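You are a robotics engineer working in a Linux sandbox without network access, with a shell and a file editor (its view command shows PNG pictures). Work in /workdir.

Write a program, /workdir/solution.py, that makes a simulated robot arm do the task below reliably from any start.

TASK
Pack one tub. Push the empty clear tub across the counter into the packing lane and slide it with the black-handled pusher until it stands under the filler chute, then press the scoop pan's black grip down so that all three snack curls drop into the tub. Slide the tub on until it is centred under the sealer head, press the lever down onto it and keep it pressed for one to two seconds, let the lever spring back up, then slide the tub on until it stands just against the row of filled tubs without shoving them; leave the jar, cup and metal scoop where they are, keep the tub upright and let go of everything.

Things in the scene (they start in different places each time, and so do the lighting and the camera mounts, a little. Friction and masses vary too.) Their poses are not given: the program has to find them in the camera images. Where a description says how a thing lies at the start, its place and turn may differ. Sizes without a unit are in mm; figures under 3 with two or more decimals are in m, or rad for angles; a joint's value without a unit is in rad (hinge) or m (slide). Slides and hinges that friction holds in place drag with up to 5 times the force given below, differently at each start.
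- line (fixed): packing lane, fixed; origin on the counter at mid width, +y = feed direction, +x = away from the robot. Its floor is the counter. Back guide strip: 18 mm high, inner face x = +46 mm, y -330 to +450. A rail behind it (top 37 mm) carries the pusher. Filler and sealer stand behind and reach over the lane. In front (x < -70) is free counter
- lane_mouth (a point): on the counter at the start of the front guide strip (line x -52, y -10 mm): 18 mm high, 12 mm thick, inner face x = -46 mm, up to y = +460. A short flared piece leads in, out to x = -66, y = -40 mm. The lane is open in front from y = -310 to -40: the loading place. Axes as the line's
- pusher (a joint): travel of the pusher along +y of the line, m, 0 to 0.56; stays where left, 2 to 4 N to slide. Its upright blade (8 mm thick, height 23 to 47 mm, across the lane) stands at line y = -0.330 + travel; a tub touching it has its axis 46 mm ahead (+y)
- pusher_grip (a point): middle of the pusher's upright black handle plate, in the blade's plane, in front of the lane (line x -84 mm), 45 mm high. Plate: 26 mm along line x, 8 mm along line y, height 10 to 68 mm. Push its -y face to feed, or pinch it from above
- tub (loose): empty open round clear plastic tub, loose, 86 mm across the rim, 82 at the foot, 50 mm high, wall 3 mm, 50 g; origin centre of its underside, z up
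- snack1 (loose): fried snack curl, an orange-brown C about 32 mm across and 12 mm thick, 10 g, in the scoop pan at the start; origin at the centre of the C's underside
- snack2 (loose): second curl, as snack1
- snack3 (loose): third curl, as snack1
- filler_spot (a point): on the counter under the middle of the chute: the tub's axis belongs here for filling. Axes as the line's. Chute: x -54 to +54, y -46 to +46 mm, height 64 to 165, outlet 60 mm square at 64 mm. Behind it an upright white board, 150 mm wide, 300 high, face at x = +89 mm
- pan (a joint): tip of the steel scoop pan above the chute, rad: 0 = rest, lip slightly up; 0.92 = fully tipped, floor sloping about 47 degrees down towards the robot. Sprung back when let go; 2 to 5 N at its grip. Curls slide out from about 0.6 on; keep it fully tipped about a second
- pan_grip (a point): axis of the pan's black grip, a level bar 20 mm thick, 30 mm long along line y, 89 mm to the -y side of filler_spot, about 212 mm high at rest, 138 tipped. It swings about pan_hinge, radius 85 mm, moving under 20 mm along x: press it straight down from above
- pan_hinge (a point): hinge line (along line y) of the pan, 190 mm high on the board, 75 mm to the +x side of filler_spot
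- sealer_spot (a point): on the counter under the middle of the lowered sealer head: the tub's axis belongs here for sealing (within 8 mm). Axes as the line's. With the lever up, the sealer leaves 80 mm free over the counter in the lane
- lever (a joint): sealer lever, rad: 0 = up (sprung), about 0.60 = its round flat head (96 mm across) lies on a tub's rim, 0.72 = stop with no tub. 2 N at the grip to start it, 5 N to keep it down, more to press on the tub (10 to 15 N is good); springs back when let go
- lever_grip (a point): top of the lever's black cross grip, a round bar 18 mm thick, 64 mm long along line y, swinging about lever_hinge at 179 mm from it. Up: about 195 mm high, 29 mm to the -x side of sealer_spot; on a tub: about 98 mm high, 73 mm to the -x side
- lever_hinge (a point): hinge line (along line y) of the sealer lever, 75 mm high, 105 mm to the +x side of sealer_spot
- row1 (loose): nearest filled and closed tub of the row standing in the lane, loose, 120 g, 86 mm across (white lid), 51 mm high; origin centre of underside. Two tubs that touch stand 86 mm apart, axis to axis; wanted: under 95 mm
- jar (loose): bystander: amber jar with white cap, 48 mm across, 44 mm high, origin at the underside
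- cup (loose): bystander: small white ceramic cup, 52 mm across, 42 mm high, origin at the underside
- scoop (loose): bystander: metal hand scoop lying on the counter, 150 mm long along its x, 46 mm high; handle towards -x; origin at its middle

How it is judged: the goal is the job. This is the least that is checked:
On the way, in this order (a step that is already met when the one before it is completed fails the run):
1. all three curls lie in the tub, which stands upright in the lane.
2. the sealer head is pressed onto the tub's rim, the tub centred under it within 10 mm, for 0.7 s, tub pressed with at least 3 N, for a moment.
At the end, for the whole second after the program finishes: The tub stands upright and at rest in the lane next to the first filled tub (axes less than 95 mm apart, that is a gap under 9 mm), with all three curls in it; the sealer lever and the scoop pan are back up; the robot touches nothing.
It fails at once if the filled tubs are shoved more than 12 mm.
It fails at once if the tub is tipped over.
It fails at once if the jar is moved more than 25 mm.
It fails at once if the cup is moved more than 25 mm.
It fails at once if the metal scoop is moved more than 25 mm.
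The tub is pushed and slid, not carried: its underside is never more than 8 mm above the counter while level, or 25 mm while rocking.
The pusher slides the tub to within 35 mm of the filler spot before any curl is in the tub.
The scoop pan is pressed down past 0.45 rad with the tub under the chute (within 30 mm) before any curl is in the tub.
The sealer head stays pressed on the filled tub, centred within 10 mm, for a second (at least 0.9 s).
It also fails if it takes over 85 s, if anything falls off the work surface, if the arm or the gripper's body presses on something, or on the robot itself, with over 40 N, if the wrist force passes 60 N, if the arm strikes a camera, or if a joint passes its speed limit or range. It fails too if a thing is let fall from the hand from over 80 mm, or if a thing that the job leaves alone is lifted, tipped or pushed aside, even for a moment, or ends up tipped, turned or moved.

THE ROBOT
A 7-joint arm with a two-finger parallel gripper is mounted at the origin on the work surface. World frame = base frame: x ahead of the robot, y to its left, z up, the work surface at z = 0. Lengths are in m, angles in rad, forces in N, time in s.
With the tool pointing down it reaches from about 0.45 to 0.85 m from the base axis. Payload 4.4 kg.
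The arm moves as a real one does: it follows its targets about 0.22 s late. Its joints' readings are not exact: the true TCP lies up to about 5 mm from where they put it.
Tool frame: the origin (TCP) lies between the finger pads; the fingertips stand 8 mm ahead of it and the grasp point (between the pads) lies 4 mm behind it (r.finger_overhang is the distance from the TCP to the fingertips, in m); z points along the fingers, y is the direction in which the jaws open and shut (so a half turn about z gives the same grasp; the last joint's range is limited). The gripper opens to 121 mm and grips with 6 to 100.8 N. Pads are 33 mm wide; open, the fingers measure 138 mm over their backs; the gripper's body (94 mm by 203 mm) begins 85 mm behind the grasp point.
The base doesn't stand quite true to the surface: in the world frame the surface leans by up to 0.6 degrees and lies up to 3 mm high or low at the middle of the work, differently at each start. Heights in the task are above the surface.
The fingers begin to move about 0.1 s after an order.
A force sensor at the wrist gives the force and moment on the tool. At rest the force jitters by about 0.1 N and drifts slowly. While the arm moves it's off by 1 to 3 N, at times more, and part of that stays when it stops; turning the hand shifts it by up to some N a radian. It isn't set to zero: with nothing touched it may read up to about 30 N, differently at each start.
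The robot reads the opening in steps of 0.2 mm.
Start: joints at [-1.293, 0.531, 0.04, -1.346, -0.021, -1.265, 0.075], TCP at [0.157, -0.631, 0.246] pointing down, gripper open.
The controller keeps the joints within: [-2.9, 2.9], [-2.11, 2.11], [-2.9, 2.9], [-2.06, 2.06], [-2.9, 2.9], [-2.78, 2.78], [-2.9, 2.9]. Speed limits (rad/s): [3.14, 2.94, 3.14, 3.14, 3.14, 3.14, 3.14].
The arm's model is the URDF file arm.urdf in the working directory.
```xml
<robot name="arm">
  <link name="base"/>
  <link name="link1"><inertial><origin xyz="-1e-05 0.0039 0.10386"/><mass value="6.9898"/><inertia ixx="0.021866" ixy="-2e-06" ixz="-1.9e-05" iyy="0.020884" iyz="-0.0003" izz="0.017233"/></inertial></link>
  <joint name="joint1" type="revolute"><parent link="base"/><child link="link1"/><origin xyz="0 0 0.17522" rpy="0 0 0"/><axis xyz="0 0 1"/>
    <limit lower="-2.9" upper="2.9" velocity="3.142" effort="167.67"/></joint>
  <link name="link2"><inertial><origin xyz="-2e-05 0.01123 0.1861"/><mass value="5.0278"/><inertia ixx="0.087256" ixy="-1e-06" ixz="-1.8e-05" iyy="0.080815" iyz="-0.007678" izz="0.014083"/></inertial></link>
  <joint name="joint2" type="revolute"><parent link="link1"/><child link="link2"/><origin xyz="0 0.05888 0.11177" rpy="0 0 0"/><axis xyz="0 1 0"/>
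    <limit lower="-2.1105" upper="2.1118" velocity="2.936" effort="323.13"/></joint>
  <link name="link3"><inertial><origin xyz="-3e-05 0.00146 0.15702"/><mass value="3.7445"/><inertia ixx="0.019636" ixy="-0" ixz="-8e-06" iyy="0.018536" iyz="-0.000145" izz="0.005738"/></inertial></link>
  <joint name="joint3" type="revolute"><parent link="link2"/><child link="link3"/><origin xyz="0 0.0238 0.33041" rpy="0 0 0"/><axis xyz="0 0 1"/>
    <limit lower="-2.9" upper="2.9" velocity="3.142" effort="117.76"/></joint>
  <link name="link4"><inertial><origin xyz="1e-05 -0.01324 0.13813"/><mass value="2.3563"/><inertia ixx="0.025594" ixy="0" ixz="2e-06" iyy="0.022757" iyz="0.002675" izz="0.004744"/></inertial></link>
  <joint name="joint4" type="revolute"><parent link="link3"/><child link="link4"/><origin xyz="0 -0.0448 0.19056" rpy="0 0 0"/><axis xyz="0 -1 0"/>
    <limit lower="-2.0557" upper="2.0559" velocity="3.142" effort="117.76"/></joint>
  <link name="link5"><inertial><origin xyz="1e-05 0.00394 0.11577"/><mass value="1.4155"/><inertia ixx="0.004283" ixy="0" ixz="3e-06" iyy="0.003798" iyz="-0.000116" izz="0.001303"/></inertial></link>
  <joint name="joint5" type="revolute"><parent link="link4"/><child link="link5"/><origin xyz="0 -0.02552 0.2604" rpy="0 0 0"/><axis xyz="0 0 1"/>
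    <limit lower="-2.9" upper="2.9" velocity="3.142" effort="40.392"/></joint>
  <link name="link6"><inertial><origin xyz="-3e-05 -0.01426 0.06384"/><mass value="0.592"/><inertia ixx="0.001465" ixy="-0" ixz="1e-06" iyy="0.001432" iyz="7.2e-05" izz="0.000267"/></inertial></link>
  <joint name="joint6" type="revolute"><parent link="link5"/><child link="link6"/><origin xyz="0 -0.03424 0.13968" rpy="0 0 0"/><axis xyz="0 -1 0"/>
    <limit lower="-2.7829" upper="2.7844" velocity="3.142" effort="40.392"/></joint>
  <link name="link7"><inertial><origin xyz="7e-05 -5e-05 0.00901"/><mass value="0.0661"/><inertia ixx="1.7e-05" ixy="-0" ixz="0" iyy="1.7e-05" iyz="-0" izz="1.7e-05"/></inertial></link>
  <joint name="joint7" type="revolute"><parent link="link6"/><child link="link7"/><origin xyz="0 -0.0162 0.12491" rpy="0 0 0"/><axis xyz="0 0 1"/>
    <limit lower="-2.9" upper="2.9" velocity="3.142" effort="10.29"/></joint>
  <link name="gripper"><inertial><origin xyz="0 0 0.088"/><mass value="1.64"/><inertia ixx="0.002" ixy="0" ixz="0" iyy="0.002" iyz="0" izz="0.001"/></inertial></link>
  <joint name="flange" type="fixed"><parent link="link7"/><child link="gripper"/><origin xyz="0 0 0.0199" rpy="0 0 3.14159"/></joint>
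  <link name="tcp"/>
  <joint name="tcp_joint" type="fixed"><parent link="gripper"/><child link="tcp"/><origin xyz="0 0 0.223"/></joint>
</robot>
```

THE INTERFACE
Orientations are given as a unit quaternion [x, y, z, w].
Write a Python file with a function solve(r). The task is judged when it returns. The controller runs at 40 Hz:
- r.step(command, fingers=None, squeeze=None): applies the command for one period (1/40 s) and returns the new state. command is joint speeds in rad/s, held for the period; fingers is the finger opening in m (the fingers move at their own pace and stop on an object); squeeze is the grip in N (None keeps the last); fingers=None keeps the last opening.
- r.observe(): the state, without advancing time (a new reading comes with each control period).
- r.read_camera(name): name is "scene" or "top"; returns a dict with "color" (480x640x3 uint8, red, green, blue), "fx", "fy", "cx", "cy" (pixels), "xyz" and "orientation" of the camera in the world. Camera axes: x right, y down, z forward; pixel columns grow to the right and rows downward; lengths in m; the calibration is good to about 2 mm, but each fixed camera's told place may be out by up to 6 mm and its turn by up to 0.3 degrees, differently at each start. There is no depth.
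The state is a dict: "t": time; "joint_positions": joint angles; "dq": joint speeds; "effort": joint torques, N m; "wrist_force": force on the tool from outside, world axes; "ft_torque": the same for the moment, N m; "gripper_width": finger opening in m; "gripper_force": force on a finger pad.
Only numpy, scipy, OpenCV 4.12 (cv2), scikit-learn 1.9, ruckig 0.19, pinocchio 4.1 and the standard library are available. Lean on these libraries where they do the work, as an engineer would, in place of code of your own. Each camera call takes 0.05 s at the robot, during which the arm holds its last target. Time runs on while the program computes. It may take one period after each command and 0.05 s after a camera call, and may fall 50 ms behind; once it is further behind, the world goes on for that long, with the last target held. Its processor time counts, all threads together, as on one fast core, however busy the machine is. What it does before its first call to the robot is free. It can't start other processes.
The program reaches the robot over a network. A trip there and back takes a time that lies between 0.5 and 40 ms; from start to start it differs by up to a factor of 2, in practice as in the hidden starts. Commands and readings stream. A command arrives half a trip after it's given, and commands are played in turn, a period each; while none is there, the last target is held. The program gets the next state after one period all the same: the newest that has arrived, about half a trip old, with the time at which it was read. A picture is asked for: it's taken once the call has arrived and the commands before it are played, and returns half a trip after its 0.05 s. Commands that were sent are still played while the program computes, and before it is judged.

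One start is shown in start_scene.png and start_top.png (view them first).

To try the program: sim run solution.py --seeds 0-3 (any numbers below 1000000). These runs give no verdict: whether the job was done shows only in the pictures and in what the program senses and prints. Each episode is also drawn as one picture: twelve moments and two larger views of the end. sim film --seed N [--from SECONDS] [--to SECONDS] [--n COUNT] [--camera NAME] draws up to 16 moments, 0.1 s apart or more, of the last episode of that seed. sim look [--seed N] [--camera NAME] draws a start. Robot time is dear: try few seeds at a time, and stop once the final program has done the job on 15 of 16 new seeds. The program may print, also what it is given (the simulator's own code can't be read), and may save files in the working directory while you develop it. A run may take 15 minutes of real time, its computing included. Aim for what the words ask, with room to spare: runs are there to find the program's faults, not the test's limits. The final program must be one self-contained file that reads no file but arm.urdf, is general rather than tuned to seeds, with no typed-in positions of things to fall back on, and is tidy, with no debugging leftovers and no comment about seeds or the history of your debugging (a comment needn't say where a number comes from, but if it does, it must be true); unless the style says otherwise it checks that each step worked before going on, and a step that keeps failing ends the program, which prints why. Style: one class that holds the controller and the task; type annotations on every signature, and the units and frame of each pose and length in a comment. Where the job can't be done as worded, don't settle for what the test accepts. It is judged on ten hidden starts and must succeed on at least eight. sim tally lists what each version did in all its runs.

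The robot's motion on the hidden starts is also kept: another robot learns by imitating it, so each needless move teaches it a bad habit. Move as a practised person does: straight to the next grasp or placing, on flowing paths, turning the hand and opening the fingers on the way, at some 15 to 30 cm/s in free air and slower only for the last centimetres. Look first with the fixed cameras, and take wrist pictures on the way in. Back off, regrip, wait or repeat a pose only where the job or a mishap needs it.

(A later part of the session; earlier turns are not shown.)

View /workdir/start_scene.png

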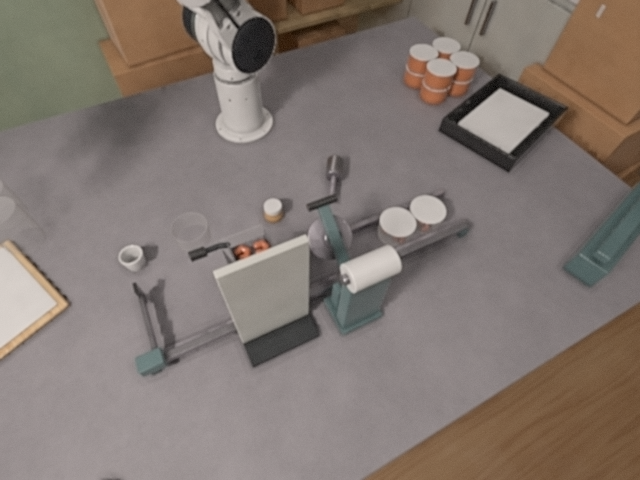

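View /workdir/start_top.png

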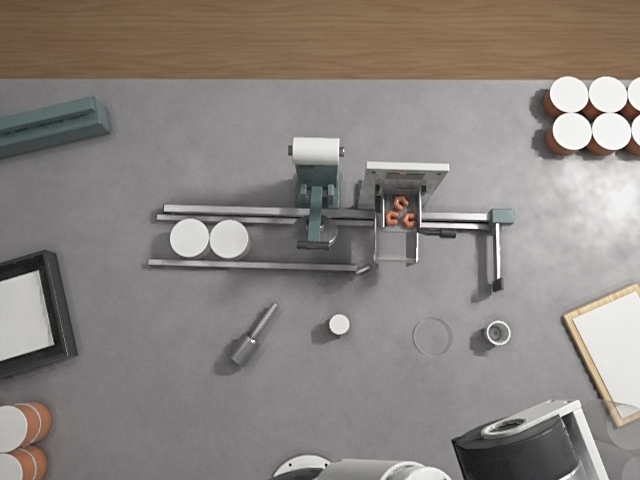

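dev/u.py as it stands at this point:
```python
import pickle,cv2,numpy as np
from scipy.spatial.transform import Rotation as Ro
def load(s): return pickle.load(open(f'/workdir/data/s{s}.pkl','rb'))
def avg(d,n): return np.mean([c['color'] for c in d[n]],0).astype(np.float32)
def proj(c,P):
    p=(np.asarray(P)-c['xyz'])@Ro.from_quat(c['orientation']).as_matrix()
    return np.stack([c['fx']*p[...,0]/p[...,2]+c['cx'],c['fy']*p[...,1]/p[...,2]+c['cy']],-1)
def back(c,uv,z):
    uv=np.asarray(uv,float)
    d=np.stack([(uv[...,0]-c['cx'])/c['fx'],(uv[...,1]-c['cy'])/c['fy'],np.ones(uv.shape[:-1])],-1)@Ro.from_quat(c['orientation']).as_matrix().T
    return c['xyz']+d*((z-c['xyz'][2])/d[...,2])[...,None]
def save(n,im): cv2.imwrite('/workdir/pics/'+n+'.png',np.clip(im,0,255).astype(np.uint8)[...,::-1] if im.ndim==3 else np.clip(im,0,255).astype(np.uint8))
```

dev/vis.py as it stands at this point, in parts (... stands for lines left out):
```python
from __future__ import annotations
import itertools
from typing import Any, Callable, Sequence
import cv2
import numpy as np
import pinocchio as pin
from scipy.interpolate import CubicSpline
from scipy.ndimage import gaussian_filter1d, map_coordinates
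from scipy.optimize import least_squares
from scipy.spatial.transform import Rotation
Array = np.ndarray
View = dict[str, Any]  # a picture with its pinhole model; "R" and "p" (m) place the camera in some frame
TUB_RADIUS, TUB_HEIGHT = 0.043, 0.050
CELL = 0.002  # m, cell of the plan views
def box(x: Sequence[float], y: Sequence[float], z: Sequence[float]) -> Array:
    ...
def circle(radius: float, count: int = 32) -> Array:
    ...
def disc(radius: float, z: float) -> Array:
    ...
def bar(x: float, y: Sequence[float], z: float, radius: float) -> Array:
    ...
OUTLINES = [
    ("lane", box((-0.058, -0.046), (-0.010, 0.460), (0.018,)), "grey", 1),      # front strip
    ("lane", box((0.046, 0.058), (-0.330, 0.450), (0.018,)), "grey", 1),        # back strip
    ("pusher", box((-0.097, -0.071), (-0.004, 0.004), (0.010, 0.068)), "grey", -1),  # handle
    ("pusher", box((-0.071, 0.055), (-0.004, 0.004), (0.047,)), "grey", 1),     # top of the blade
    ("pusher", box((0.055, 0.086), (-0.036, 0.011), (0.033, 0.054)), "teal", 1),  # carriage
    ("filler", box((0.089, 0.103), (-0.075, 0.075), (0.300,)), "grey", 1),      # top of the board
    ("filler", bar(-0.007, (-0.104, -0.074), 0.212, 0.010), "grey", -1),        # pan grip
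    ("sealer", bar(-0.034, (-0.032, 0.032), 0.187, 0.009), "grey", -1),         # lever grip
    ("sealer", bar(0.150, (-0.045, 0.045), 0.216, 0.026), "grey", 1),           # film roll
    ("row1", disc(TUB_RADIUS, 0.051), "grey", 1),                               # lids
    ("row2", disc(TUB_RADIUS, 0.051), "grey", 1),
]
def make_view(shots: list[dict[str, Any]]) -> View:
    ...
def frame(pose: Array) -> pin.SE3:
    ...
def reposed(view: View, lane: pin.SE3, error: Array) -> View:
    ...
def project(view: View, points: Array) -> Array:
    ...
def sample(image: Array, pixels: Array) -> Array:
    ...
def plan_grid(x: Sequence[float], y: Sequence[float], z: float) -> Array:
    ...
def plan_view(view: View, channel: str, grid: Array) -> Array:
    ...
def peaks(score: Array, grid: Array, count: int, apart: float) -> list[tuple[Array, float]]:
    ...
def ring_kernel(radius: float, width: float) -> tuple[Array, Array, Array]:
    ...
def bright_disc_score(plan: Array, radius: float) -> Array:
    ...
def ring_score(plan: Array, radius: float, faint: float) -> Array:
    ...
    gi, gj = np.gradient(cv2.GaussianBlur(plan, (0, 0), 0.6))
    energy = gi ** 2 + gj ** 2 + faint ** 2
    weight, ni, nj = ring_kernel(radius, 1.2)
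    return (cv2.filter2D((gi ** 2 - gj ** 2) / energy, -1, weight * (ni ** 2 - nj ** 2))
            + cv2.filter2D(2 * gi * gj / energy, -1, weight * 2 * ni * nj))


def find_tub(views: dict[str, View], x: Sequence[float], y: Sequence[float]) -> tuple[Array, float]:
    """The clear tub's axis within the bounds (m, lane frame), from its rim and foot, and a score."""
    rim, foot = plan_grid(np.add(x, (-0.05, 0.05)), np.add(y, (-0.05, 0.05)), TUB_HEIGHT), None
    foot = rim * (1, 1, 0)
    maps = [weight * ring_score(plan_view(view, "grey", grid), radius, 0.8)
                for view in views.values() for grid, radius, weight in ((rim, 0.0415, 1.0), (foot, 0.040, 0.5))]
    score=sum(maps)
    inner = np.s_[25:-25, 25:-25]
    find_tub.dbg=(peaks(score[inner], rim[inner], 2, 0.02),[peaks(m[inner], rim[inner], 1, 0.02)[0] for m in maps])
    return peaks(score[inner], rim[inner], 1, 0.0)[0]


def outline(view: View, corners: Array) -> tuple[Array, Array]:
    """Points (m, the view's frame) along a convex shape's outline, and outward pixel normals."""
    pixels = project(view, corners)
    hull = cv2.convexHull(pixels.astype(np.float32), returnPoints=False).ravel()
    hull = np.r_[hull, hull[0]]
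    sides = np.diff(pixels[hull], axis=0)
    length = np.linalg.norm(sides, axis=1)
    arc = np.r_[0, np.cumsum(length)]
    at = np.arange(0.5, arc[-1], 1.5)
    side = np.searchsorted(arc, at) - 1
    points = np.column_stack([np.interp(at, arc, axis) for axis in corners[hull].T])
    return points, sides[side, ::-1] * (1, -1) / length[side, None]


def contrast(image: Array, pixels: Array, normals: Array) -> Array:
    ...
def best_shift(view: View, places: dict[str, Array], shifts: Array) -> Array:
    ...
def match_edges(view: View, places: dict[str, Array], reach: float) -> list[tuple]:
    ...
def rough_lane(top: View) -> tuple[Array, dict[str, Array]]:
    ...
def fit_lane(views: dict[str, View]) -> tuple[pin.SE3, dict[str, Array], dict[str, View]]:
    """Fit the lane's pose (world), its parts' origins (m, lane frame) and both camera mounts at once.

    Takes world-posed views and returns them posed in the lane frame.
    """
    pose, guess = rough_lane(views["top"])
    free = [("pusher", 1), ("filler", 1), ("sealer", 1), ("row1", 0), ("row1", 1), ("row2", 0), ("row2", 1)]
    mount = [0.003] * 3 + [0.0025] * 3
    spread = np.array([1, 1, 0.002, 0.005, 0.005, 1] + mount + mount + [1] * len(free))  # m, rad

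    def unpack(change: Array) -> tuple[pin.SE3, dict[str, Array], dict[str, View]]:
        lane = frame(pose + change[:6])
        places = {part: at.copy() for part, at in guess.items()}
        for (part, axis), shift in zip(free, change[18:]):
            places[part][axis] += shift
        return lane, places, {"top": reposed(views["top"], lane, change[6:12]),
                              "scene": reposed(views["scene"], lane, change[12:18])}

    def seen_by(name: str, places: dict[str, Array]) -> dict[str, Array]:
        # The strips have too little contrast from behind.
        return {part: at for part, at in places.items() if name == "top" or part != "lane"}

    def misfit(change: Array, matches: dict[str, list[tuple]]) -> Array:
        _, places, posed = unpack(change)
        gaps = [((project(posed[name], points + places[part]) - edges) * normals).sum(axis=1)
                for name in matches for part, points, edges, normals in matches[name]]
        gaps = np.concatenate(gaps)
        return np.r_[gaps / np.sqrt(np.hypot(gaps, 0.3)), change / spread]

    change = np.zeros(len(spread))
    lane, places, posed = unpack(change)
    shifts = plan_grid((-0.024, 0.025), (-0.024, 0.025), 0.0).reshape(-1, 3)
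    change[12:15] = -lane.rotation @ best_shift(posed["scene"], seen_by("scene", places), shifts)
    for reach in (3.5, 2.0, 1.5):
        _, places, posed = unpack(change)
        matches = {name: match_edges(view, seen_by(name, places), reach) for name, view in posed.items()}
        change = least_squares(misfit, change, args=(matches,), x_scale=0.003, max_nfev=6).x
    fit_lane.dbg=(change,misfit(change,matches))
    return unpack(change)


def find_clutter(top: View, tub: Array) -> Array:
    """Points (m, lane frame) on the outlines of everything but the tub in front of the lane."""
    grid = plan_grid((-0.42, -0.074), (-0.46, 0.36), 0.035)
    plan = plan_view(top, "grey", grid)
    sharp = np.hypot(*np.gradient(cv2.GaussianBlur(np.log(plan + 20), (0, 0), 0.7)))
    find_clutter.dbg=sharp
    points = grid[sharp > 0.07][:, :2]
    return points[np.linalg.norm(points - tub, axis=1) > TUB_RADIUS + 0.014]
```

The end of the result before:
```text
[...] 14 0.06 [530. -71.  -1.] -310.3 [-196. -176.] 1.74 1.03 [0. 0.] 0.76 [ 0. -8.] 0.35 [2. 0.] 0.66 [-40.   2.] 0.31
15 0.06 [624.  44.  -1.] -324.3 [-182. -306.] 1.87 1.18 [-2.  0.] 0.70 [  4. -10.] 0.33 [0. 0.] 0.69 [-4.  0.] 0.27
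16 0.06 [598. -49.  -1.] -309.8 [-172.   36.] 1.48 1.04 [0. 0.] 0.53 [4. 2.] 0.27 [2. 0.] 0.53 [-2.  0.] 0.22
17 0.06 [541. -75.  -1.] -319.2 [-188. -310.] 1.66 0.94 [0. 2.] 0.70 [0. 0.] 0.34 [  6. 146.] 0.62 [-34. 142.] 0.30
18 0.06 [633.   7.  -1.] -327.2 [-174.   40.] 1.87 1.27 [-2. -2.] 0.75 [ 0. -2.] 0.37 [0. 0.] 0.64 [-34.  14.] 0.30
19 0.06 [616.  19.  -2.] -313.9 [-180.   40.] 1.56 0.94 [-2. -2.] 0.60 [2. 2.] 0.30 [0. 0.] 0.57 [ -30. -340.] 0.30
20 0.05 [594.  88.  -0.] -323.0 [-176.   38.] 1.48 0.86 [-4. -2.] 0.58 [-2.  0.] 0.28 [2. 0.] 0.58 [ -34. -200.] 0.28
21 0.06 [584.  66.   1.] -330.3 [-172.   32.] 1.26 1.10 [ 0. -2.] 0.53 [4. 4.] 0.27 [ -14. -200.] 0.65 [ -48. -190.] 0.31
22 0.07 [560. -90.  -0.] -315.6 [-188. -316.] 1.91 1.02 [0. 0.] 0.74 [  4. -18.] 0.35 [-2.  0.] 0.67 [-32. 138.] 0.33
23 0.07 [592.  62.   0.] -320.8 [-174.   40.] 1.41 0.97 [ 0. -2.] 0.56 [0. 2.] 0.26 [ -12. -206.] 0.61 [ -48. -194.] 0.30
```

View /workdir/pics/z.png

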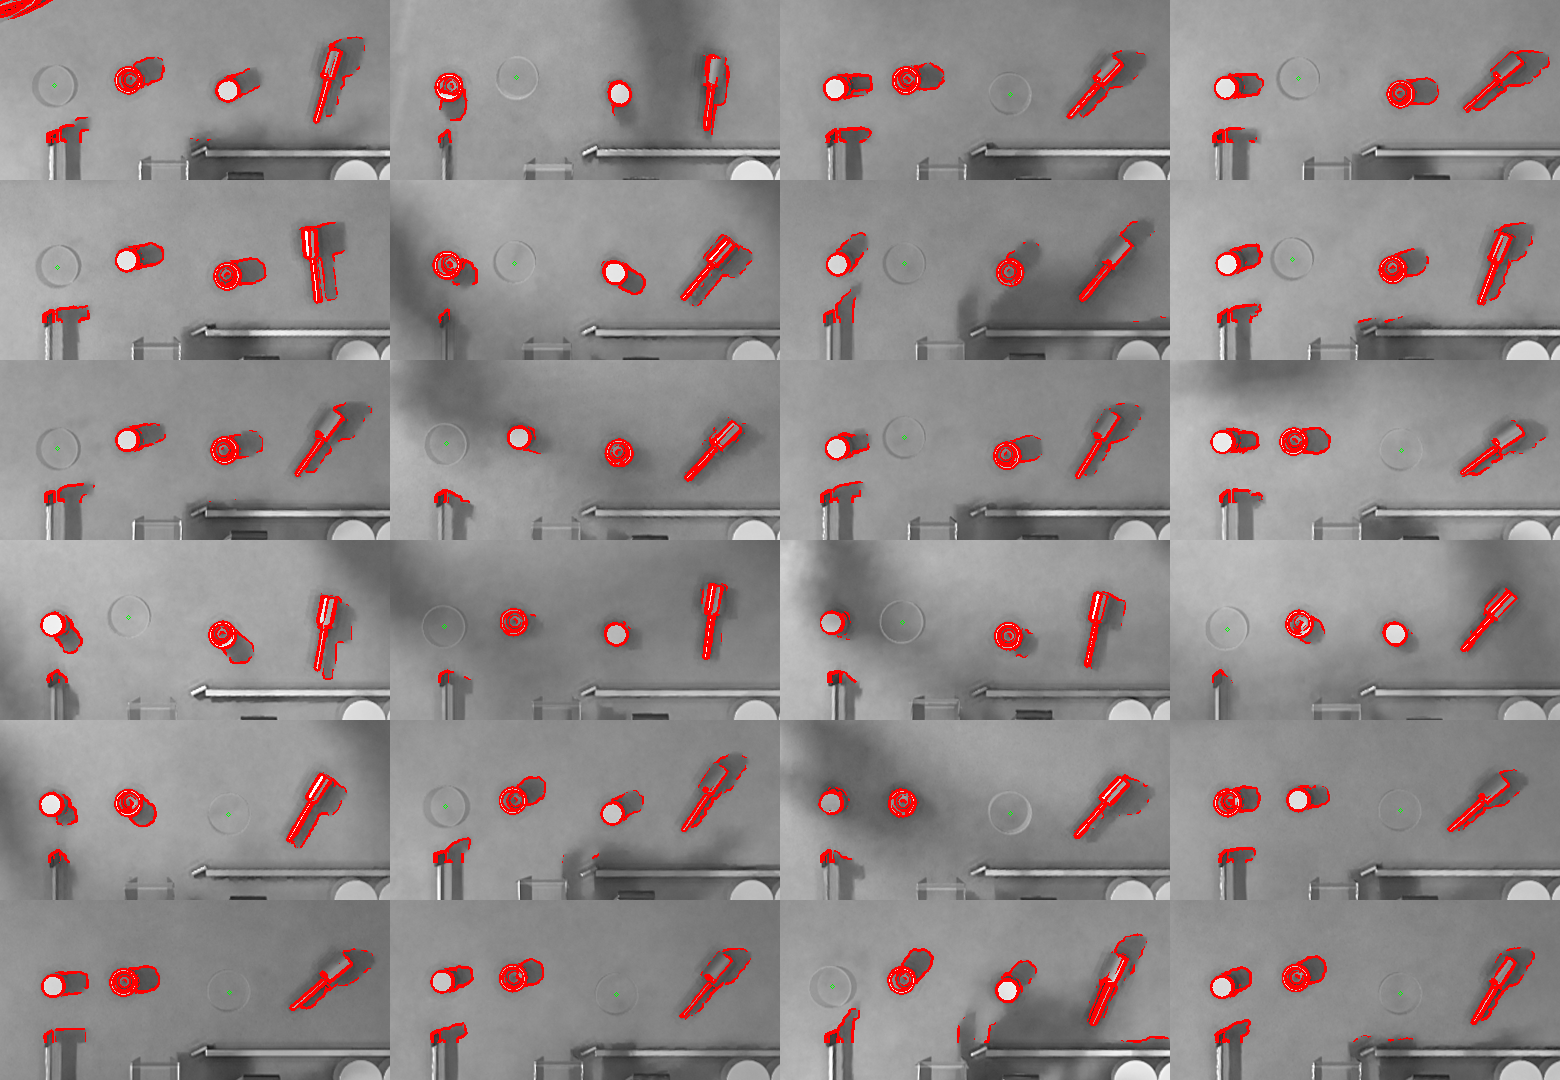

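```bash
cd /workdir; python3 - <<'E'
import re
s=open('dev/vis.py').read()
a=s.index('def box(');b=s.index('def find_tub');c=s.index('def outline(');d=s.index('def find_clutter')
head='''"""Pack one tub: push it into the lane, fill it, seal it and feed it up to the row.

Units: m, rad, N, s. "World" is the robot's base frame. The "lane frame" is the packing line's: origin
on the counter, +x away from the robot, +y the feed direction, z up. A "hand pose" is six numbers in
the lane frame: the point between the fingertips (x, y, z), then turns about z, x and y applied in that
order to a hand that points down with its flat side facing +x.
"""
from __future__ import annotations

import itertools
from typing import Any, Callable, Sequence

import cv2
import numpy as np
import pinocchio as pin
import ruckig
from scipy.interpolate import BSpline, CubicSpline
from scipy.ndimage import gaussian_filter1d, map_coordinates
from scipy.optimize import least_squares
from scipy.spatial.distance import cdist
from scipy.spatial.transform import Rotation

Array = np.ndarray
View = dict[str, Any]  # a picture with its pinhole model; "R" and "p" (m) place the camera in some frame

# Scene dimensions, m. Positions have the lane's axes.
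TUB_RADIUS, TUB_HEIGHT = 0.043, 0.050
TUB_AT_BACK_STRIP = 0.0043  # lane x of a tub's axis when it touches the back strip
TUB_AHEAD_OF_BLADE = 0.046
ROW_GAP = 0.003  # left between the new tub and the row
PAN_HINGE, PAN_ARM, PAN_GRIP_RADIUS = np.array([0.075, -0.089, 0.190]), 0.085, 0.010  # from filler_spot
LEVER_HINGE, LEVER_ARM, LEVER_GRIP_RADIUS = np.array([0.105, 0.0, 0.075]), 0.179, 0.009  # from sealer_spot
# Elevation of each grip's axis as seen from its hinge, rad.
PAN_UP, PAN_TIPPED = 0.262, 0.262 - 0.92
LEVER_UP, LEVER_ON_TUB = 0.679, 0.679 - 0.60
CELL = 0.002  # m, cell of the plan views

# Robot.
PERIOD = 1 / 40  # s
LAG = 0.22  # s, the arm's delay behind its targets
ELBOW_SWIVEL = -1.1  # rad, joint 3: with the elbow out to the side the hand can come nearer the base
SHOULDER = np.array([0.0, 0.0, 0.287])  # m, world
WRIST_HEIGHT = 0.376  # m, from the fingertips back to the wrist
NEAREST_WRIST = 0.430  # m, least distance of the wrist from the shoulder
PAD_HALF_WIDTH, FINGER_THICKNESS = 0.0165, 0.008  # m
CRADLE = 0.050  # m, finger opening for pushing the tub at two points of its wall
# Boxes round the hand: (centre, half size), m, from the fingertips with z towards the wrist.
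HAND = [(np.array([0.0, 0.0, 0.052]), np.array([PAD_HALF_WIDTH, CRADLE / 2 + 0.011, 0.052])),  # fingers
        (np.array([0.0, 0.0, 0.167]), np.array([0.030, 0.102, 0.064])),     # body
        (np.array([-0.047, 0.0, 0.116]), np.array([0.018, 0.020, 0.020])),  # camera on the body
        (np.array([0.0, 0.0, 0.330]), np.array([0.060, 0.060, 0.100]))]     # wrist

FREE_SPEED, SLIDE_SPEED = 0.26, 0.13  # m/s, in free air and when moving the tub
ACCELERATION, JERK = 0.6, 4.0  # m/s^2, m/s^3
FORCE_LIMIT = 38.0  # N, above this the hand is jammed


# ---------------------------------------------------------------- shapes and pictures

'''
vis=s[a:b]+s[c:d].replace("    fit_lane.dbg=(change,misfit(change,matches))\n","")
rest='''def find_bystanders(top: View) -> Array:
    """Plane points (m, lane frame) on the outlines of the jar, the cup and the metal scoop."""
    grid = plan_grid((-0.32, -0.10), (-0.40, 0.36), 0.043)
    plan = plan_view(top, "grey", grid)
    roundness = np.maximum.reduce([bright_disc_score(plan, radius) for radius in (0.022, 0.024, 0.026)])
    pots = np.array([place for place, _ in peaks(roundness, grid, 2, 0.045)])
    # The scoop is the largest patch of sharp edges away from the two pots.
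    sharp = np.hypot(*np.gradient(cv2.GaussianBlur(np.log(plan + 20), (0, 0), 0.7))) > 0.07
    sharp &= np.linalg.norm(grid[:, :, None, :2] - pots, axis=-1).min(axis=-1) > 0.075
    _, labels = cv2.connectedComponents(cv2.dilate(sharp.astype(np.uint8), np.ones((7, 7))))
    scoop = grid[sharp & (labels == np.bincount(labels[sharp], minlength=1).argmax())][:, :2]
    return np.vstack([pot + circle(0.026, 14) for pot in pots] + [np.unique(scoop.round(2), axis=0)])


def find_tub(views: Sequence[View], x: Sequence[float], y: Sequence[float],
             taken: Array) -> tuple[Array, float]:
    """The clear tub's axis within the bounds and off the taken points (m, lane frame), and a score."""
    pad = 25  # cells
    grid = plan_grid(np.add(x, (-pad * CELL, pad * CELL)), np.add(y, (-pad * CELL, pad * CELL)), TUB_HEIGHT)
    score = np.mean([ring_score(plan_view(view, "grey", grid), 0.0415, 0.8) for view in views], axis=0)
    score, grid = score[pad:-pad, pad:-pad], grid[pad:-pad, pad:-pad]
    room = cdist(grid.reshape(-1, 3)[:, :2], taken).min(axis=1).reshape(score.shape)
    return peaks(score * (room > TUB_RADIUS - 0.005), grid, 1, 0.0)[0]


# ---------------------------------------------------------------- paths

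def hand_axes(pose: Array) -> Array:
    """Axes in the lane frame of the hand at a hand pose (or several), with z towards the wrist."""
    return Rotation.from_euler("zxy", pose[..., 3:]).as_matrix()


def curve(controls: Sequence[Array], count: int = 120) -> Array:
    """Points of a smooth curve from the first control point to the last that rounds off the others."""
    degree = min(3, len(controls) - 1)
    knots = np.r_[[0] * degree, np.linspace(0, 1, len(controls) - degree + 1), [1] * degree]
    return BSpline(knots, np.array(controls), degree)(np.linspace(0, 1, count))


def moved(pose: Array, x: float = 0.0, y: float = 0.0, z: float = 0.0) -> Array:
    """A hand pose shifted along the lane's axes, m."""
    return pose + (x, y, z, 0, 0, 0)


def wrist_room(lane: pin.SE3, poses: Array) -> Array:
    """How far (m) each hand pose keeps the wrist outside the arm's inner reach; lane is in the world."""
    wrist = poses[:, :3] + WRIST_HEIGHT * hand_axes(poses)[:, :, 2]
    return np.linalg.norm(wrist - lane.actInv(SHOULDER), axis=1) - NEAREST_WRIST


def hand_clearance(poses: Array, points: Array) -> Array:
    """Distance (m) from each box of the hand, at each hand pose, to the points (m, lane frame)."""
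    local = hand_axes(poses).transpose(0, 2, 1) @ (points.T - poses[:, :3, None])
    gaps = []
    for centre, half in HAND:
        out = np.abs(local - centre[:, None]) - half[:, None]
        gaps.append((np.linalg.norm(np.maximum(out, 0), axis=1) + np.minimum(out.max(axis=1), 0)).min(axis=1))
    return np.array(gaps)


def obstacle_points(places: dict[str, Array], bystanders: Array) -> Array:
    """Points (m, lane frame) along the edges that the hand and the tub must keep off."""
    edges = [("lane", (-0.068, -0.040, 0.018), (-0.068, -0.010, 0.018)),     # flare
             ("lane", (-0.058, -0.040, 0.018), (-0.058, 0.200, 0.018)),      # front strip
             ("pusher", (-0.097, 0.004, 0.047), (0.050, 0.004, 0.047)),      # blade
             ("pusher", (-0.097, 0.004, 0.068), (-0.071, 0.004, 0.068)),     # handle
             ("filler", (-0.054, -0.046, 0.165), (-0.054, 0.046, 0.165)),    # chute
             ("filler", (-0.054, -0.046, 0.165), (0.054, -0.046, 0.165)),
             ("filler", (-0.054, -0.046, 0.064), (-0.054, -0.046, 0.165)),
             ("filler", (-0.054, 0.046, 0.064), (-0.054, 0.046, 0.165)),
             ("filler", (-0.017, -0.104, 0.215), (-0.017, 0.040, 0.225)),    # pan and its grip
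             ("filler", (0.089, -0.075, 0.300), (0.089, 0.075, 0.300)),      # board
             ("sealer", (-0.043, -0.032, 0.190), (-0.043, 0.032, 0.190))]    # lever grip
    lines = [places[part] + np.linspace(a, b, 2 + int(np.linalg.norm(np.subtract(b, a)) / 0.012))
             for part, a, b in edges]
    return np.vstack(lines + [np.c_[bystanders, np.full(len(bystanders), 0.044)]])


def cradle_poses(route: Array) -> Array:
    """Hand poses that cradle the tub, for rows of its axis x, y (m, lane frame) and the hand's turns."""
    ahead = np.c_[np.cos(route[:, 2]), np.sin(route[:, 2])]
    poses = np.insert(route, 2, 0.017, axis=1)
    lean = (hand_axes(poses)[:, :2, 2] * ahead).sum(axis=1)  # leaning forward, the fingers meet the rim
    behind = PAD_HALF_WIDTH + np.sqrt(0.042 ** 2 - (CRADLE / 2) ** 2) + 0.033 * np.maximum(lean, 0)
    poses[:, :2] -= behind[:, None] * ahead
    return poses


def plan_loading(lane: pin.SE3, places: dict[str, Array], tub: Array, obstacles: Array) -> Array:
    """Hand poses that push the tub (x, y in m, lane frame) between the obstacles to the back strip."""
    low = obstacles[obstacles[:, 2] < TUB_HEIGHT, :2]
    blend = curve(np.eye(5), 22)

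    def controls(free: Array) -> Array:
        # The last leg runs straight across the lane.
        spots = [tub, free[0:2], free[2:4], (free[4], free[5]), (TUB_AT_BACK_STRIP, free[5])]
        return np.c_[spots, free[6:].reshape(5, 3)]

    def clearances(route: Array) -> Array:
        return np.r_[cdist(route[:, :2], low).min(axis=1) - TUB_RADIUS,
                     hand_clearance(cradle_poses(route), obstacles).ravel()]

    def faults(free: Array) -> Array:
        points = controls(free)
        route = blend @ points
        steps = np.gradient(route[:, :2], axis=0)
        skew = np.arctan2(steps[:, 1], steps[:, 0]) - route[:, 2]
        return np.r_[60 * np.maximum(0.028 - clearances(route), 0),
                     200 * np.maximum(0.004 - wrist_room(lane, cradle_poses(route)), 0),
                     6 * np.maximum(np.abs(skew) - 0.30, 0),  # pushed too askew, the tub leaves the cradle
                     100 * max(free[5] - places["filler"][1] + 0.09, 0),
                     (np.diff(points, axis=0) * (6, 6, 0.8, 1.5, 1.5)).ravel(),
                     (np.diff(points, 2, axis=0) * (6, 6, 0.8, 1.5, 1.5)).ravel(),
                     0.7 * points[:, 3:].ravel()]

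    gate = np.array([-0.11, places["pusher"][1] + 0.09])
    start = np.r_[gate[0], 0.7 * tub[1] + 0.3 * gate[1], gate, -0.05, gate[1], np.zeros(15)]
    best = controls(least_squares(faults, start, x_scale=[0.02] * 6 + [0.2] * 15, ftol=3e-3, max_nfev=40).x)
    if clearances(blend @ best).min() < 0.008:
        raise RuntimeError("there is no clear way to push the tub into the lane")
    return cradle_poses(curve(best))


def grip_arc(hinge: Array, arm: float, radius: float, start: float, end: float) -> Array:
    """Upright hand poses on top of a round grip swinging between two elevations (rad).

    hinge (lane frame), arm (hinge to the grip's axis) and the grip's radius are in m.
    """
    angle = np.linspace(start, end, 40)[:, None]
    tips = hinge + arm * (np.cos(angle) * (-1, 0, 0) + np.sin(angle) * (0, 0, 1)) + (0, 0, radius)
    return np.c_[tips, np.zeros_like(tips)]


# ---------------------------------------------------------------- controller and task

'''
open('dev/part1.py','w').write(head+vis+rest)
E
cat > dev/t5.py <<'E'
from u import *
import time
from part1 import *
np.set_printoptions(suppress=True,linewidth=200)
o=[];S=[]
for s in range(24):
    d=load(s);V={n:make_view(d[n][:3]) for n in ('top','scene')}
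    lane,pl,P=fit_lane(V);t=time.process_time()
    by=find_bystanders(P['top']);tub,sc=find_tub([P['top'],P['top'],P['scene']],(-0.32,-0.11),(-0.40,0.20),by)
    t1=time.process_time();ob=obstacle_points(pl,by);path=plan_loading(lane,pl,tub,ob);t2=time.process_time()
    s2=find_tub([P['top'],P['top'],P['scene']],(-0.32,-0.11),(-0.40,0.20),np.vstack([by,tub]))[1]
    S.append((lane.homogeneous,pl,tub,by))
    c=path[:,:2]+0.05*np.c_[np.cos(path[:,3]),np.sin(path[:,3])]
    print(s,'%.2f %.2f sc %.2f %.2f'%(t1-t,t2-t1,sc,s2),(tub*1e3).round(),(hand_clearance(path,ob).min(1)*1e3).round(),'tub',round(1e3*cdist(c,ob[ob[:,2]<.05,:2]).min()-43),'room',round(wrist_room(lane,path).min()*1e3),np.degrees(path[[0,60,-1],3:]).round().ravel(),(c[-1]*1e3).round())
    g=plan_grid((-0.30,0.06),(-0.42,0.36),0.035);im=np.dstack([plan_view(P['top'],'grey',g)]*3)
    def dot(p,col):
        for q in ((p[:,:2]-g[0,0,:2])/CELL).round().astype(int): cv2.circle(im,(int(q[1]),int(q[0])),0,col)
    dot(ob,(255,0,0));dot(c,(0,255,0))
    for k in (0,40,80,119):
        dot(c[k]+circle(.043,60),(0,255,0))
        for sg in(1,-1): dot(path[k,:3]+np.linspace((-.016,sg*.03,0),(.016,sg*.03,0),20)@hand_axes(path[k]).T,(0,0,255))
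    o.append(im)
pickle.dump(S,open('../data/layouts.pkl','wb'))
save('z',np.vstack([np.hstack(o[i:i+4]) for i in range(0,24,4)]))
E
cd dev; export OMP_NUM_THREADS=1 OPENBLAS_NUM_THREADS=1; python3 t5.py
```

View /workdir/pics/z.png

```text
0 0.12 0.29 sc 0.66 0.15 [-190. -312.] [26. 25. 33. 60.] tub 27 room 45 [37.  4. -1. 22.  8. -3. 15. 19. -5.] [   4. -213.]
1 0.09 0.50 sc 0.67 0.17 [-206. -166.] [28. 26. 33. 69.] tub 54 room 4 [ -4.   5.  -0.   5.   8.  -6.  18.  15. -16.] [   4. -208.]
2 0.08 0.36 sc 0.65 0.17 [-172.   40.] [18. 23. 29. 83.] tub 26 room 4 [-58.   9.   2. -30.   8. -15.  17.   6. -32.] [   4. -183.]
3 0.09 0.30 sc 0.64 0.21 [-204. -164.] [28. 27. 35. 69.] tub 52 room 4 [ -9.   8.   5.  -1.   8.  -4.  17.  13. -15.] [   4. -224.]
4 0.09 0.44 sc 0.68 0.19 [-188. -304.] [28. 27. 39. 66.] tub 28 room 38 [ 27.   1.  -4.  21.   3.  -9.  18.   7. -17.] [   4. -230.]
5 0.07 0.35 sc 0.65 0.21 [-194. -172.] [28. 27. 36. 72.] tub 52 room 4 [ -2.   6.   3.   4.   7.  -6.  17.  12. -19.] [   4. -212.]
6 0.08 0.22 sc 0.65 0.24 [-194. -172.] [28. 27. 35. 67.] tub 52 room 4 [ -6.   7.   3.   2.   8.  -5.  17.  13. -14.] [   4. -222.]
7 0.08 0.24 sc 0.68 0.18 [-202. -176.] [26. 26. 29. 62.] tub 51 room 6 [-1.  6. -2.  7. 11. -4. 17. 19. -7.] [   4. -211.]
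8 0.07 0.33 sc 0.67 0.20 [-184. -304.] [25. 22. 25. 59.] tub 28 room 29 [30.  3. -2. 22.  8. -3. 18. 22. -3.] [   4. -215.]
9 0.08 0.21 sc 0.75 0.20 [-194. -306.] [27. 26. 34. 53.] tub 28 room 58 [28.  2. -1. 21.  6. -2. 18. 15. -2.] [   4. -218.]
10 0.08 0.22 sc 0.61 0.21 [-206. -172.] [28. 27. 34. 70.] tub 46 room 4 [ -7.   7.   5.   1.   8.  -5.  17.  14. -16.] [   4. -227.]
11 0.08 0.28 sc 0.52 0.21 [-182.   42.] [19. 23. 40. 59.] tub 31 room 4 [-58.  14.  10. -27.  11.  -9.  17.   8. -24.] [   4. -175.]
12 0.08 0.20 sc 0.64 0.19 [-206. -162.] [27. 25. 49. 71.] tub 68 room 4 [  4.   5.   4.   7.   6.  -6.  17.  12. -21.] [   4. -197.]
13 0.08 0.22 sc 0.73 0.19 [-190. -310.] [27. 27. 39. 66.] tub 27 room 15 [ 39.   1.  -4.  25.   3.  -8.  18.   7. -17.] [   4. -218.]
14 0.08 0.23 sc 0.72 0.20 [-196. -176.] [28. 26. 39. 70.] tub 46 room 4 [ -2.   4.   1.   4.   4.  -7.  17.   7. -19.] [   4. -217.]
15 0.08 0.22 sc 0.68 0.16 [-182. -306.] [27. 26. 39. 48.] tub 27 room 69 [32.  1. -1. 22.  4. -1. 18. 11. -2.] [   4. -228.]
16 0.09 0.53 sc 0.52 0.22 [-172.   36.] [10. 20. 26. 67.] tub 24 room 4 [-62.  13.   6. -31.   9. -19.  18.   5. -34.] [   4. -201.]
17 0.08 0.21 sc 0.63 0.16 [-188. -308.] [24. 20. 24. 57.] tub 28 room 78 [31.  1. -3. 25.  7. -4. 18. 24. -1.] [   4. -211.]
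18 0.08 0.29 sc 0.70 0.19 [-176.   40.] [17. 23. 29. 84.] tub 27 room 4 [-57.  13.   3. -28.   9. -16.  18.   7. -31.] [   4. -187.]
19 0.08 0.27 sc 0.57 0.17 [-180.   38.] [16. 21. 38. 80.] tub 28 room 4 [-57.   6.   5. -25.   8. -12.  18.   7. -28.] [   4. -182.]
20 0.06 0.16 sc 0.54 0.16 [-178.   36.] [ 8. 18. 42. 65.] tub 31 room 4 [-61.  11.   9. -25.  11. -11.  18.   7. -25.] [   4. -198.]
21 0.09 0.53 sc 0.48 0.16 [-172.   32.] [20. 25. 46. 57.] tub 36 room 4 [-66.  21.   8. -24.  15.  -4.  17.  12. -21.] [   4. -172.]
22 0.08 0.23 sc 0.70 0.20 [-188. -316.] [31. 28. 56. 36.] tub 27 room 122 [41.  1. -1. 27.  1. -1. 18.  1. -3.] [   4. -219.]
23 0.08 0.39 sc 0.54 0.17 [-176.   40.] [17. 22. 49. 66.] tub 36 room 4 [-67.   8.   6. -19.   8.  -6.  18.  10. -22.] [   4. -176.]
```

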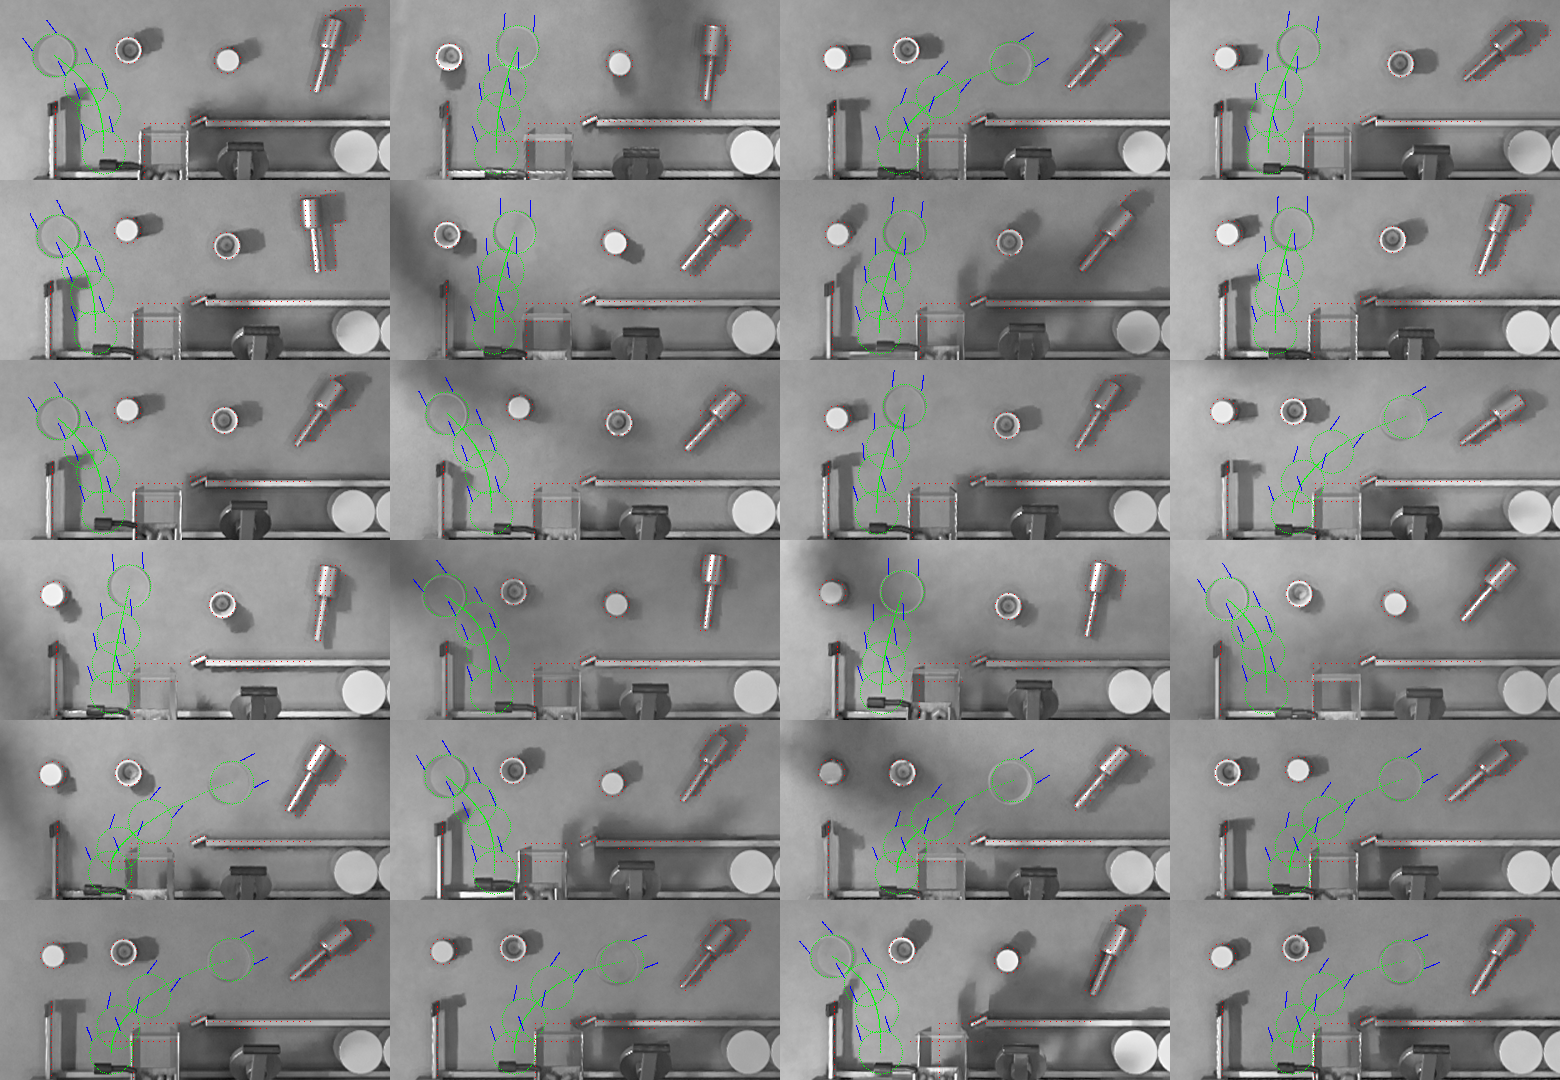

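```bash
cd /workdir; python3 - <<'E'
s=open('dev/part1.py').read()
a=s.index('def cradle_poses');b=s.index('def grip_arc')
s=s[:a]+'''def cradle_poses(route: Array) -> Array:
    """Hand poses that cradle the tub, for rows of its axis x, y (m, lane frame) and the hand's turns."""
    ahead = np.c_[np.cos(route[:, 2]), np.sin(route[:, 2])]
    poses = np.insert(route, 2, 0.0, axis=1)
    axes = hand_axes(poses)
    lean = (axes[:, :2, 2] * ahead).sum(axis=1)  # leaning forward, the fingers meet the rim first
    behind = (PAD_HALF_WIDTH * np.sqrt(1 - lean ** 2) + np.sqrt(0.042 ** 2 - (CRADLE / 2) ** 2)
              + 0.033 * np.maximum(lean, 0))
    poses[:, :2] -= behind[:, None] * ahead
    poses[:, 2] = 0.011 + np.hypot(axes[:, 2, :2], 0.05) @ (PAD_HALF_WIDTH, CRADLE / 2 + FINGER_THICKNESS)
    return poses


def plan_loading(lane: pin.SE3, places: dict[str, Array], tub: Array, obstacles: Array) -> Array:
    """Hand poses that push the tub (x, y in m, lane frame) between the obstacles to the back strip."""
    low = obstacles[obstacles[:, 2] < TUB_HEIGHT, :2]
    blend = curve(np.eye(6), 26)

    def controls(free: Array) -> Array:
        # The last leg runs straight across the lane.
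        spots = [tub, free[0:2], free[2:4], free[4:6], (-0.015, free[6]), (TUB_AT_BACK_STRIP, free[6])]
        return np.c_[spots, free[7:].reshape(6, 3)]

    def clearances(route: Array, poses: Array) -> Array:
        return np.r_[cdist(route[:, :2], low).min(axis=1) - TUB_RADIUS,
                     hand_clearance(poses, obstacles).ravel()]

    def faults(free: Array) -> Array:
        points = controls(free)
        route = blend @ points
        poses = cradle_poses(route)
        steps = np.gradient(route[:, :2], axis=0)
        skew = np.arctan2(steps[:, 1], steps[:, 0]) - route[:, 2]
        return np.r_[100 * np.maximum(0.025 - clearances(route, poses), 0),
                     200 * np.maximum(0.004 - wrist_room(lane, poses), 0),
                     6 * np.maximum(np.abs(skew) - 0.35, 0),  # pushed too askew, the tub leaves the cradle
                     300 * np.maximum(poses[:, 2] - 0.023, 0),  # both fingertips stay well below the rim
                     100 * max(free[6] - places["filler"][1] + 0.10, 0),  # stop short of the chute
                     (np.diff(points, axis=0) * (4, 4, 0.8, 1.5, 1.5)).ravel(),
                     (np.diff(points, 2, axis=0) * (6, 6, 0.8, 1.5, 1.5)).ravel(),
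                     0.8 * points[:, 3:].ravel()]

    gate = np.array([-0.06, places["pusher"][1] + 0.09])
    via = np.linspace(tub, gate, 4)[1:]
    turns = np.zeros((6, 3))
    turns[:3, 0] = np.arctan2(*(gate - tub)[::-1])
    turns[3:, 1:] = 0.15, -0.25
    fit = least_squares(faults, np.r_[via.ravel(), gate[1], turns.ravel()], x_scale=[0.02] * 7 + [0.2] * 18,
                        ftol=3e-3, max_nfev=50)
    route = curve(controls(fit.x))
    poses = cradle_poses(route)
    if clearances(route, poses).min() < 0.006:
        raise RuntimeError("there is no clear way to push the tub into the lane")
    return poses


'''+s[b:]
open('dev/part1.py','w').write(s)
E
cd dev; export OMP_NUM_THREADS=1 OPENBLAS_NUM_THREADS=1; python3 t5.py
```

```text
0 0.13 0.33 sc 0.66 0.15 [-190. -312.] [25. 24. 47. 60.] tub 25 room 33 [32.  2. -1. 14.  7. -4.  3. 14. -7.] [   4. -233.]
1 0.10 0.32 sc 0.67 0.17 [-206. -166.] [25. 25. 35. 59.] tub 43 room 4 [-12.   3.   2.   2.   3.  -5.  20.   6. -16.] [   5. -221.]
2 0.10 0.35 sc 0.65 0.17 [-172.   40.] [20. 23. 43. 72.] tub 24 room 4 [-55.   7.   2. -28.   7. -16.  18.   8. -21.] [   5. -189.]
3 0.08 0.42 sc 0.64 0.21 [-204. -164.] [25. 25. 33. 58.] tub 45 room 4 [ -7.   6.   6.   4.   6.  -3.  20.  10. -12.] [   5. -230.]
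4 0.09 0.66 sc 0.68 0.19 [-188. -304.] [25. 25. 32. 55.] tub 25 room 49 [ 22.   1.  -1.  18.   4.  -4.  21.  10. -10.] [   4. -230.]
5 0.11 0.49 sc 0.65 0.21 [-194. -172.] [25. 25. 32. 62.] tub 47 room 4 [ -7.   4.   4.   5.   5.  -4.  20.  11. -15.] [   5. -217.]
6 0.11 0.24 sc 0.65 0.24 [-194. -172.] [25. 25. 45. 71.] tub 32 room 4 [-22.   5.   5.  -7.   8.  -6.   1.  13. -14.] [   5. -242.]
7 0.09 0.22 sc 0.68 0.18 [-202. -176.] [25. 25. 45. 71.] tub 35 room 4 [-15.   3.   1.  -2.   8.  -6.   3.  14. -14.] [   5. -231.]
8 0.11 0.56 sc 0.67 0.20 [-184. -304.] [25. 25. 31. 57.] tub 25 room 20 [ 25.   1.  -1.  20.   4.  -4.  21.  11. -11.] [   5. -226.]
9 0.10 0.33 sc 0.75 0.20 [-194. -306.] [25. 24. 50. 52.] tub 25 room 50 [30.  1. -1. 14.  4. -4.  2.  9. -7.] [   4. -241.]
10 0.08 0.32 sc 0.61 0.21 [-206. -172.] [25. 25. 34. 58.] tub 44 room 4 [ -6.   4.   6.   4.   4.  -3.  20.   8. -15.] [   5. -237.]
11 0.08 0.54 sc 0.52 0.21 [-182.   42.] [20. 23. 47. 67.] tub 29 room 4 [-57.   6.   8. -22.   7. -11.  18.   9. -21.] [   5. -181.]
12 0.08 0.30 sc 0.64 0.19 [-206. -162.] [25. 25. 32. 67.] tub 48 room 4 [-14.   5.   5.  -1.   7.  -6.  19.  12. -16.] [   5. -217.]
13 0.09 0.18 sc 0.73 0.19 [-190. -310.] [24. 24. 46. 62.] tub 25 room 48 [34.  4. -1. 13.  9. -3.  3. 16. -6.] [   4. -227.]
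14 0.08 0.42 sc 0.72 0.20 [-196. -176.] [25. 25. 35. 60.] tub 43 room 4 [-13.   5.   2.   1.   4.  -5.  20.   6. -16.] [   5. -221.]
15 0.09 0.75 sc 0.68 0.16 [-182. -306.] [25. 25. 40. 39.] tub 25 room 62 [25.  0. -0. 21.  2. -1. 20.  6. -3.] [   4. -234.]
16 0.08 0.26 sc 0.52 0.22 [-172.   36.] [12. 19. 36. 65.] tub 24 room 4 [-60.   7.   6. -30.   5. -18.  20.   5. -26.] [   6. -205.]
17 0.09 0.50 sc 0.63 0.16 [-188. -308.] [25. 25. 34. 56.] tub 25 room 71 [ 27.   1.  -1.  20.   2.  -5.  21.   7. -14.] [   5. -228.]
18 0.09 0.46 sc 0.70 0.19 [-176.   40.] [19. 22. 40. 74.] tub 25 room 4 [-55.   8.   2. -25.   7. -18.  19.   7. -22.] [   5. -194.]
19 0.09 0.65 sc 0.57 0.17 [-180.   38.] [18. 22. 45. 73.] tub 26 room 4 [-53.   7.   5. -25.  10. -14.  19.   8. -22.] [   5. -188.]
20 0.09 0.46 sc 0.54 0.16 [-178.   36.] [11. 18. 48. 66.] tub 33 room 4 [-58.   1.   8. -22.  10. -12.  21.   8. -21.] [   5. -201.]
21 0.10 0.36 sc 0.48 0.16 [-172.   32.] [20. 23. 53. 62.] tub 34 room 4 [-61.  12.   9. -16.  12.  -9.  18.  12. -19.] [   5. -181.]
22 0.10 0.41 sc 0.70 0.20 [-188. -316.] [29. 25. 54. 30.] tub 25 room 122 [34.  0. -0. 28.  0. -0. 21.  1. -1.] [   4. -213.]
23 0.10 0.66 sc 0.54 0.17 [-176.   40.] [19. 22. 53. 60.] tub 34 room 4 [-60.   6.   9. -19.  10.  -8.  18.  11. -20.] [   5. -183.]
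```

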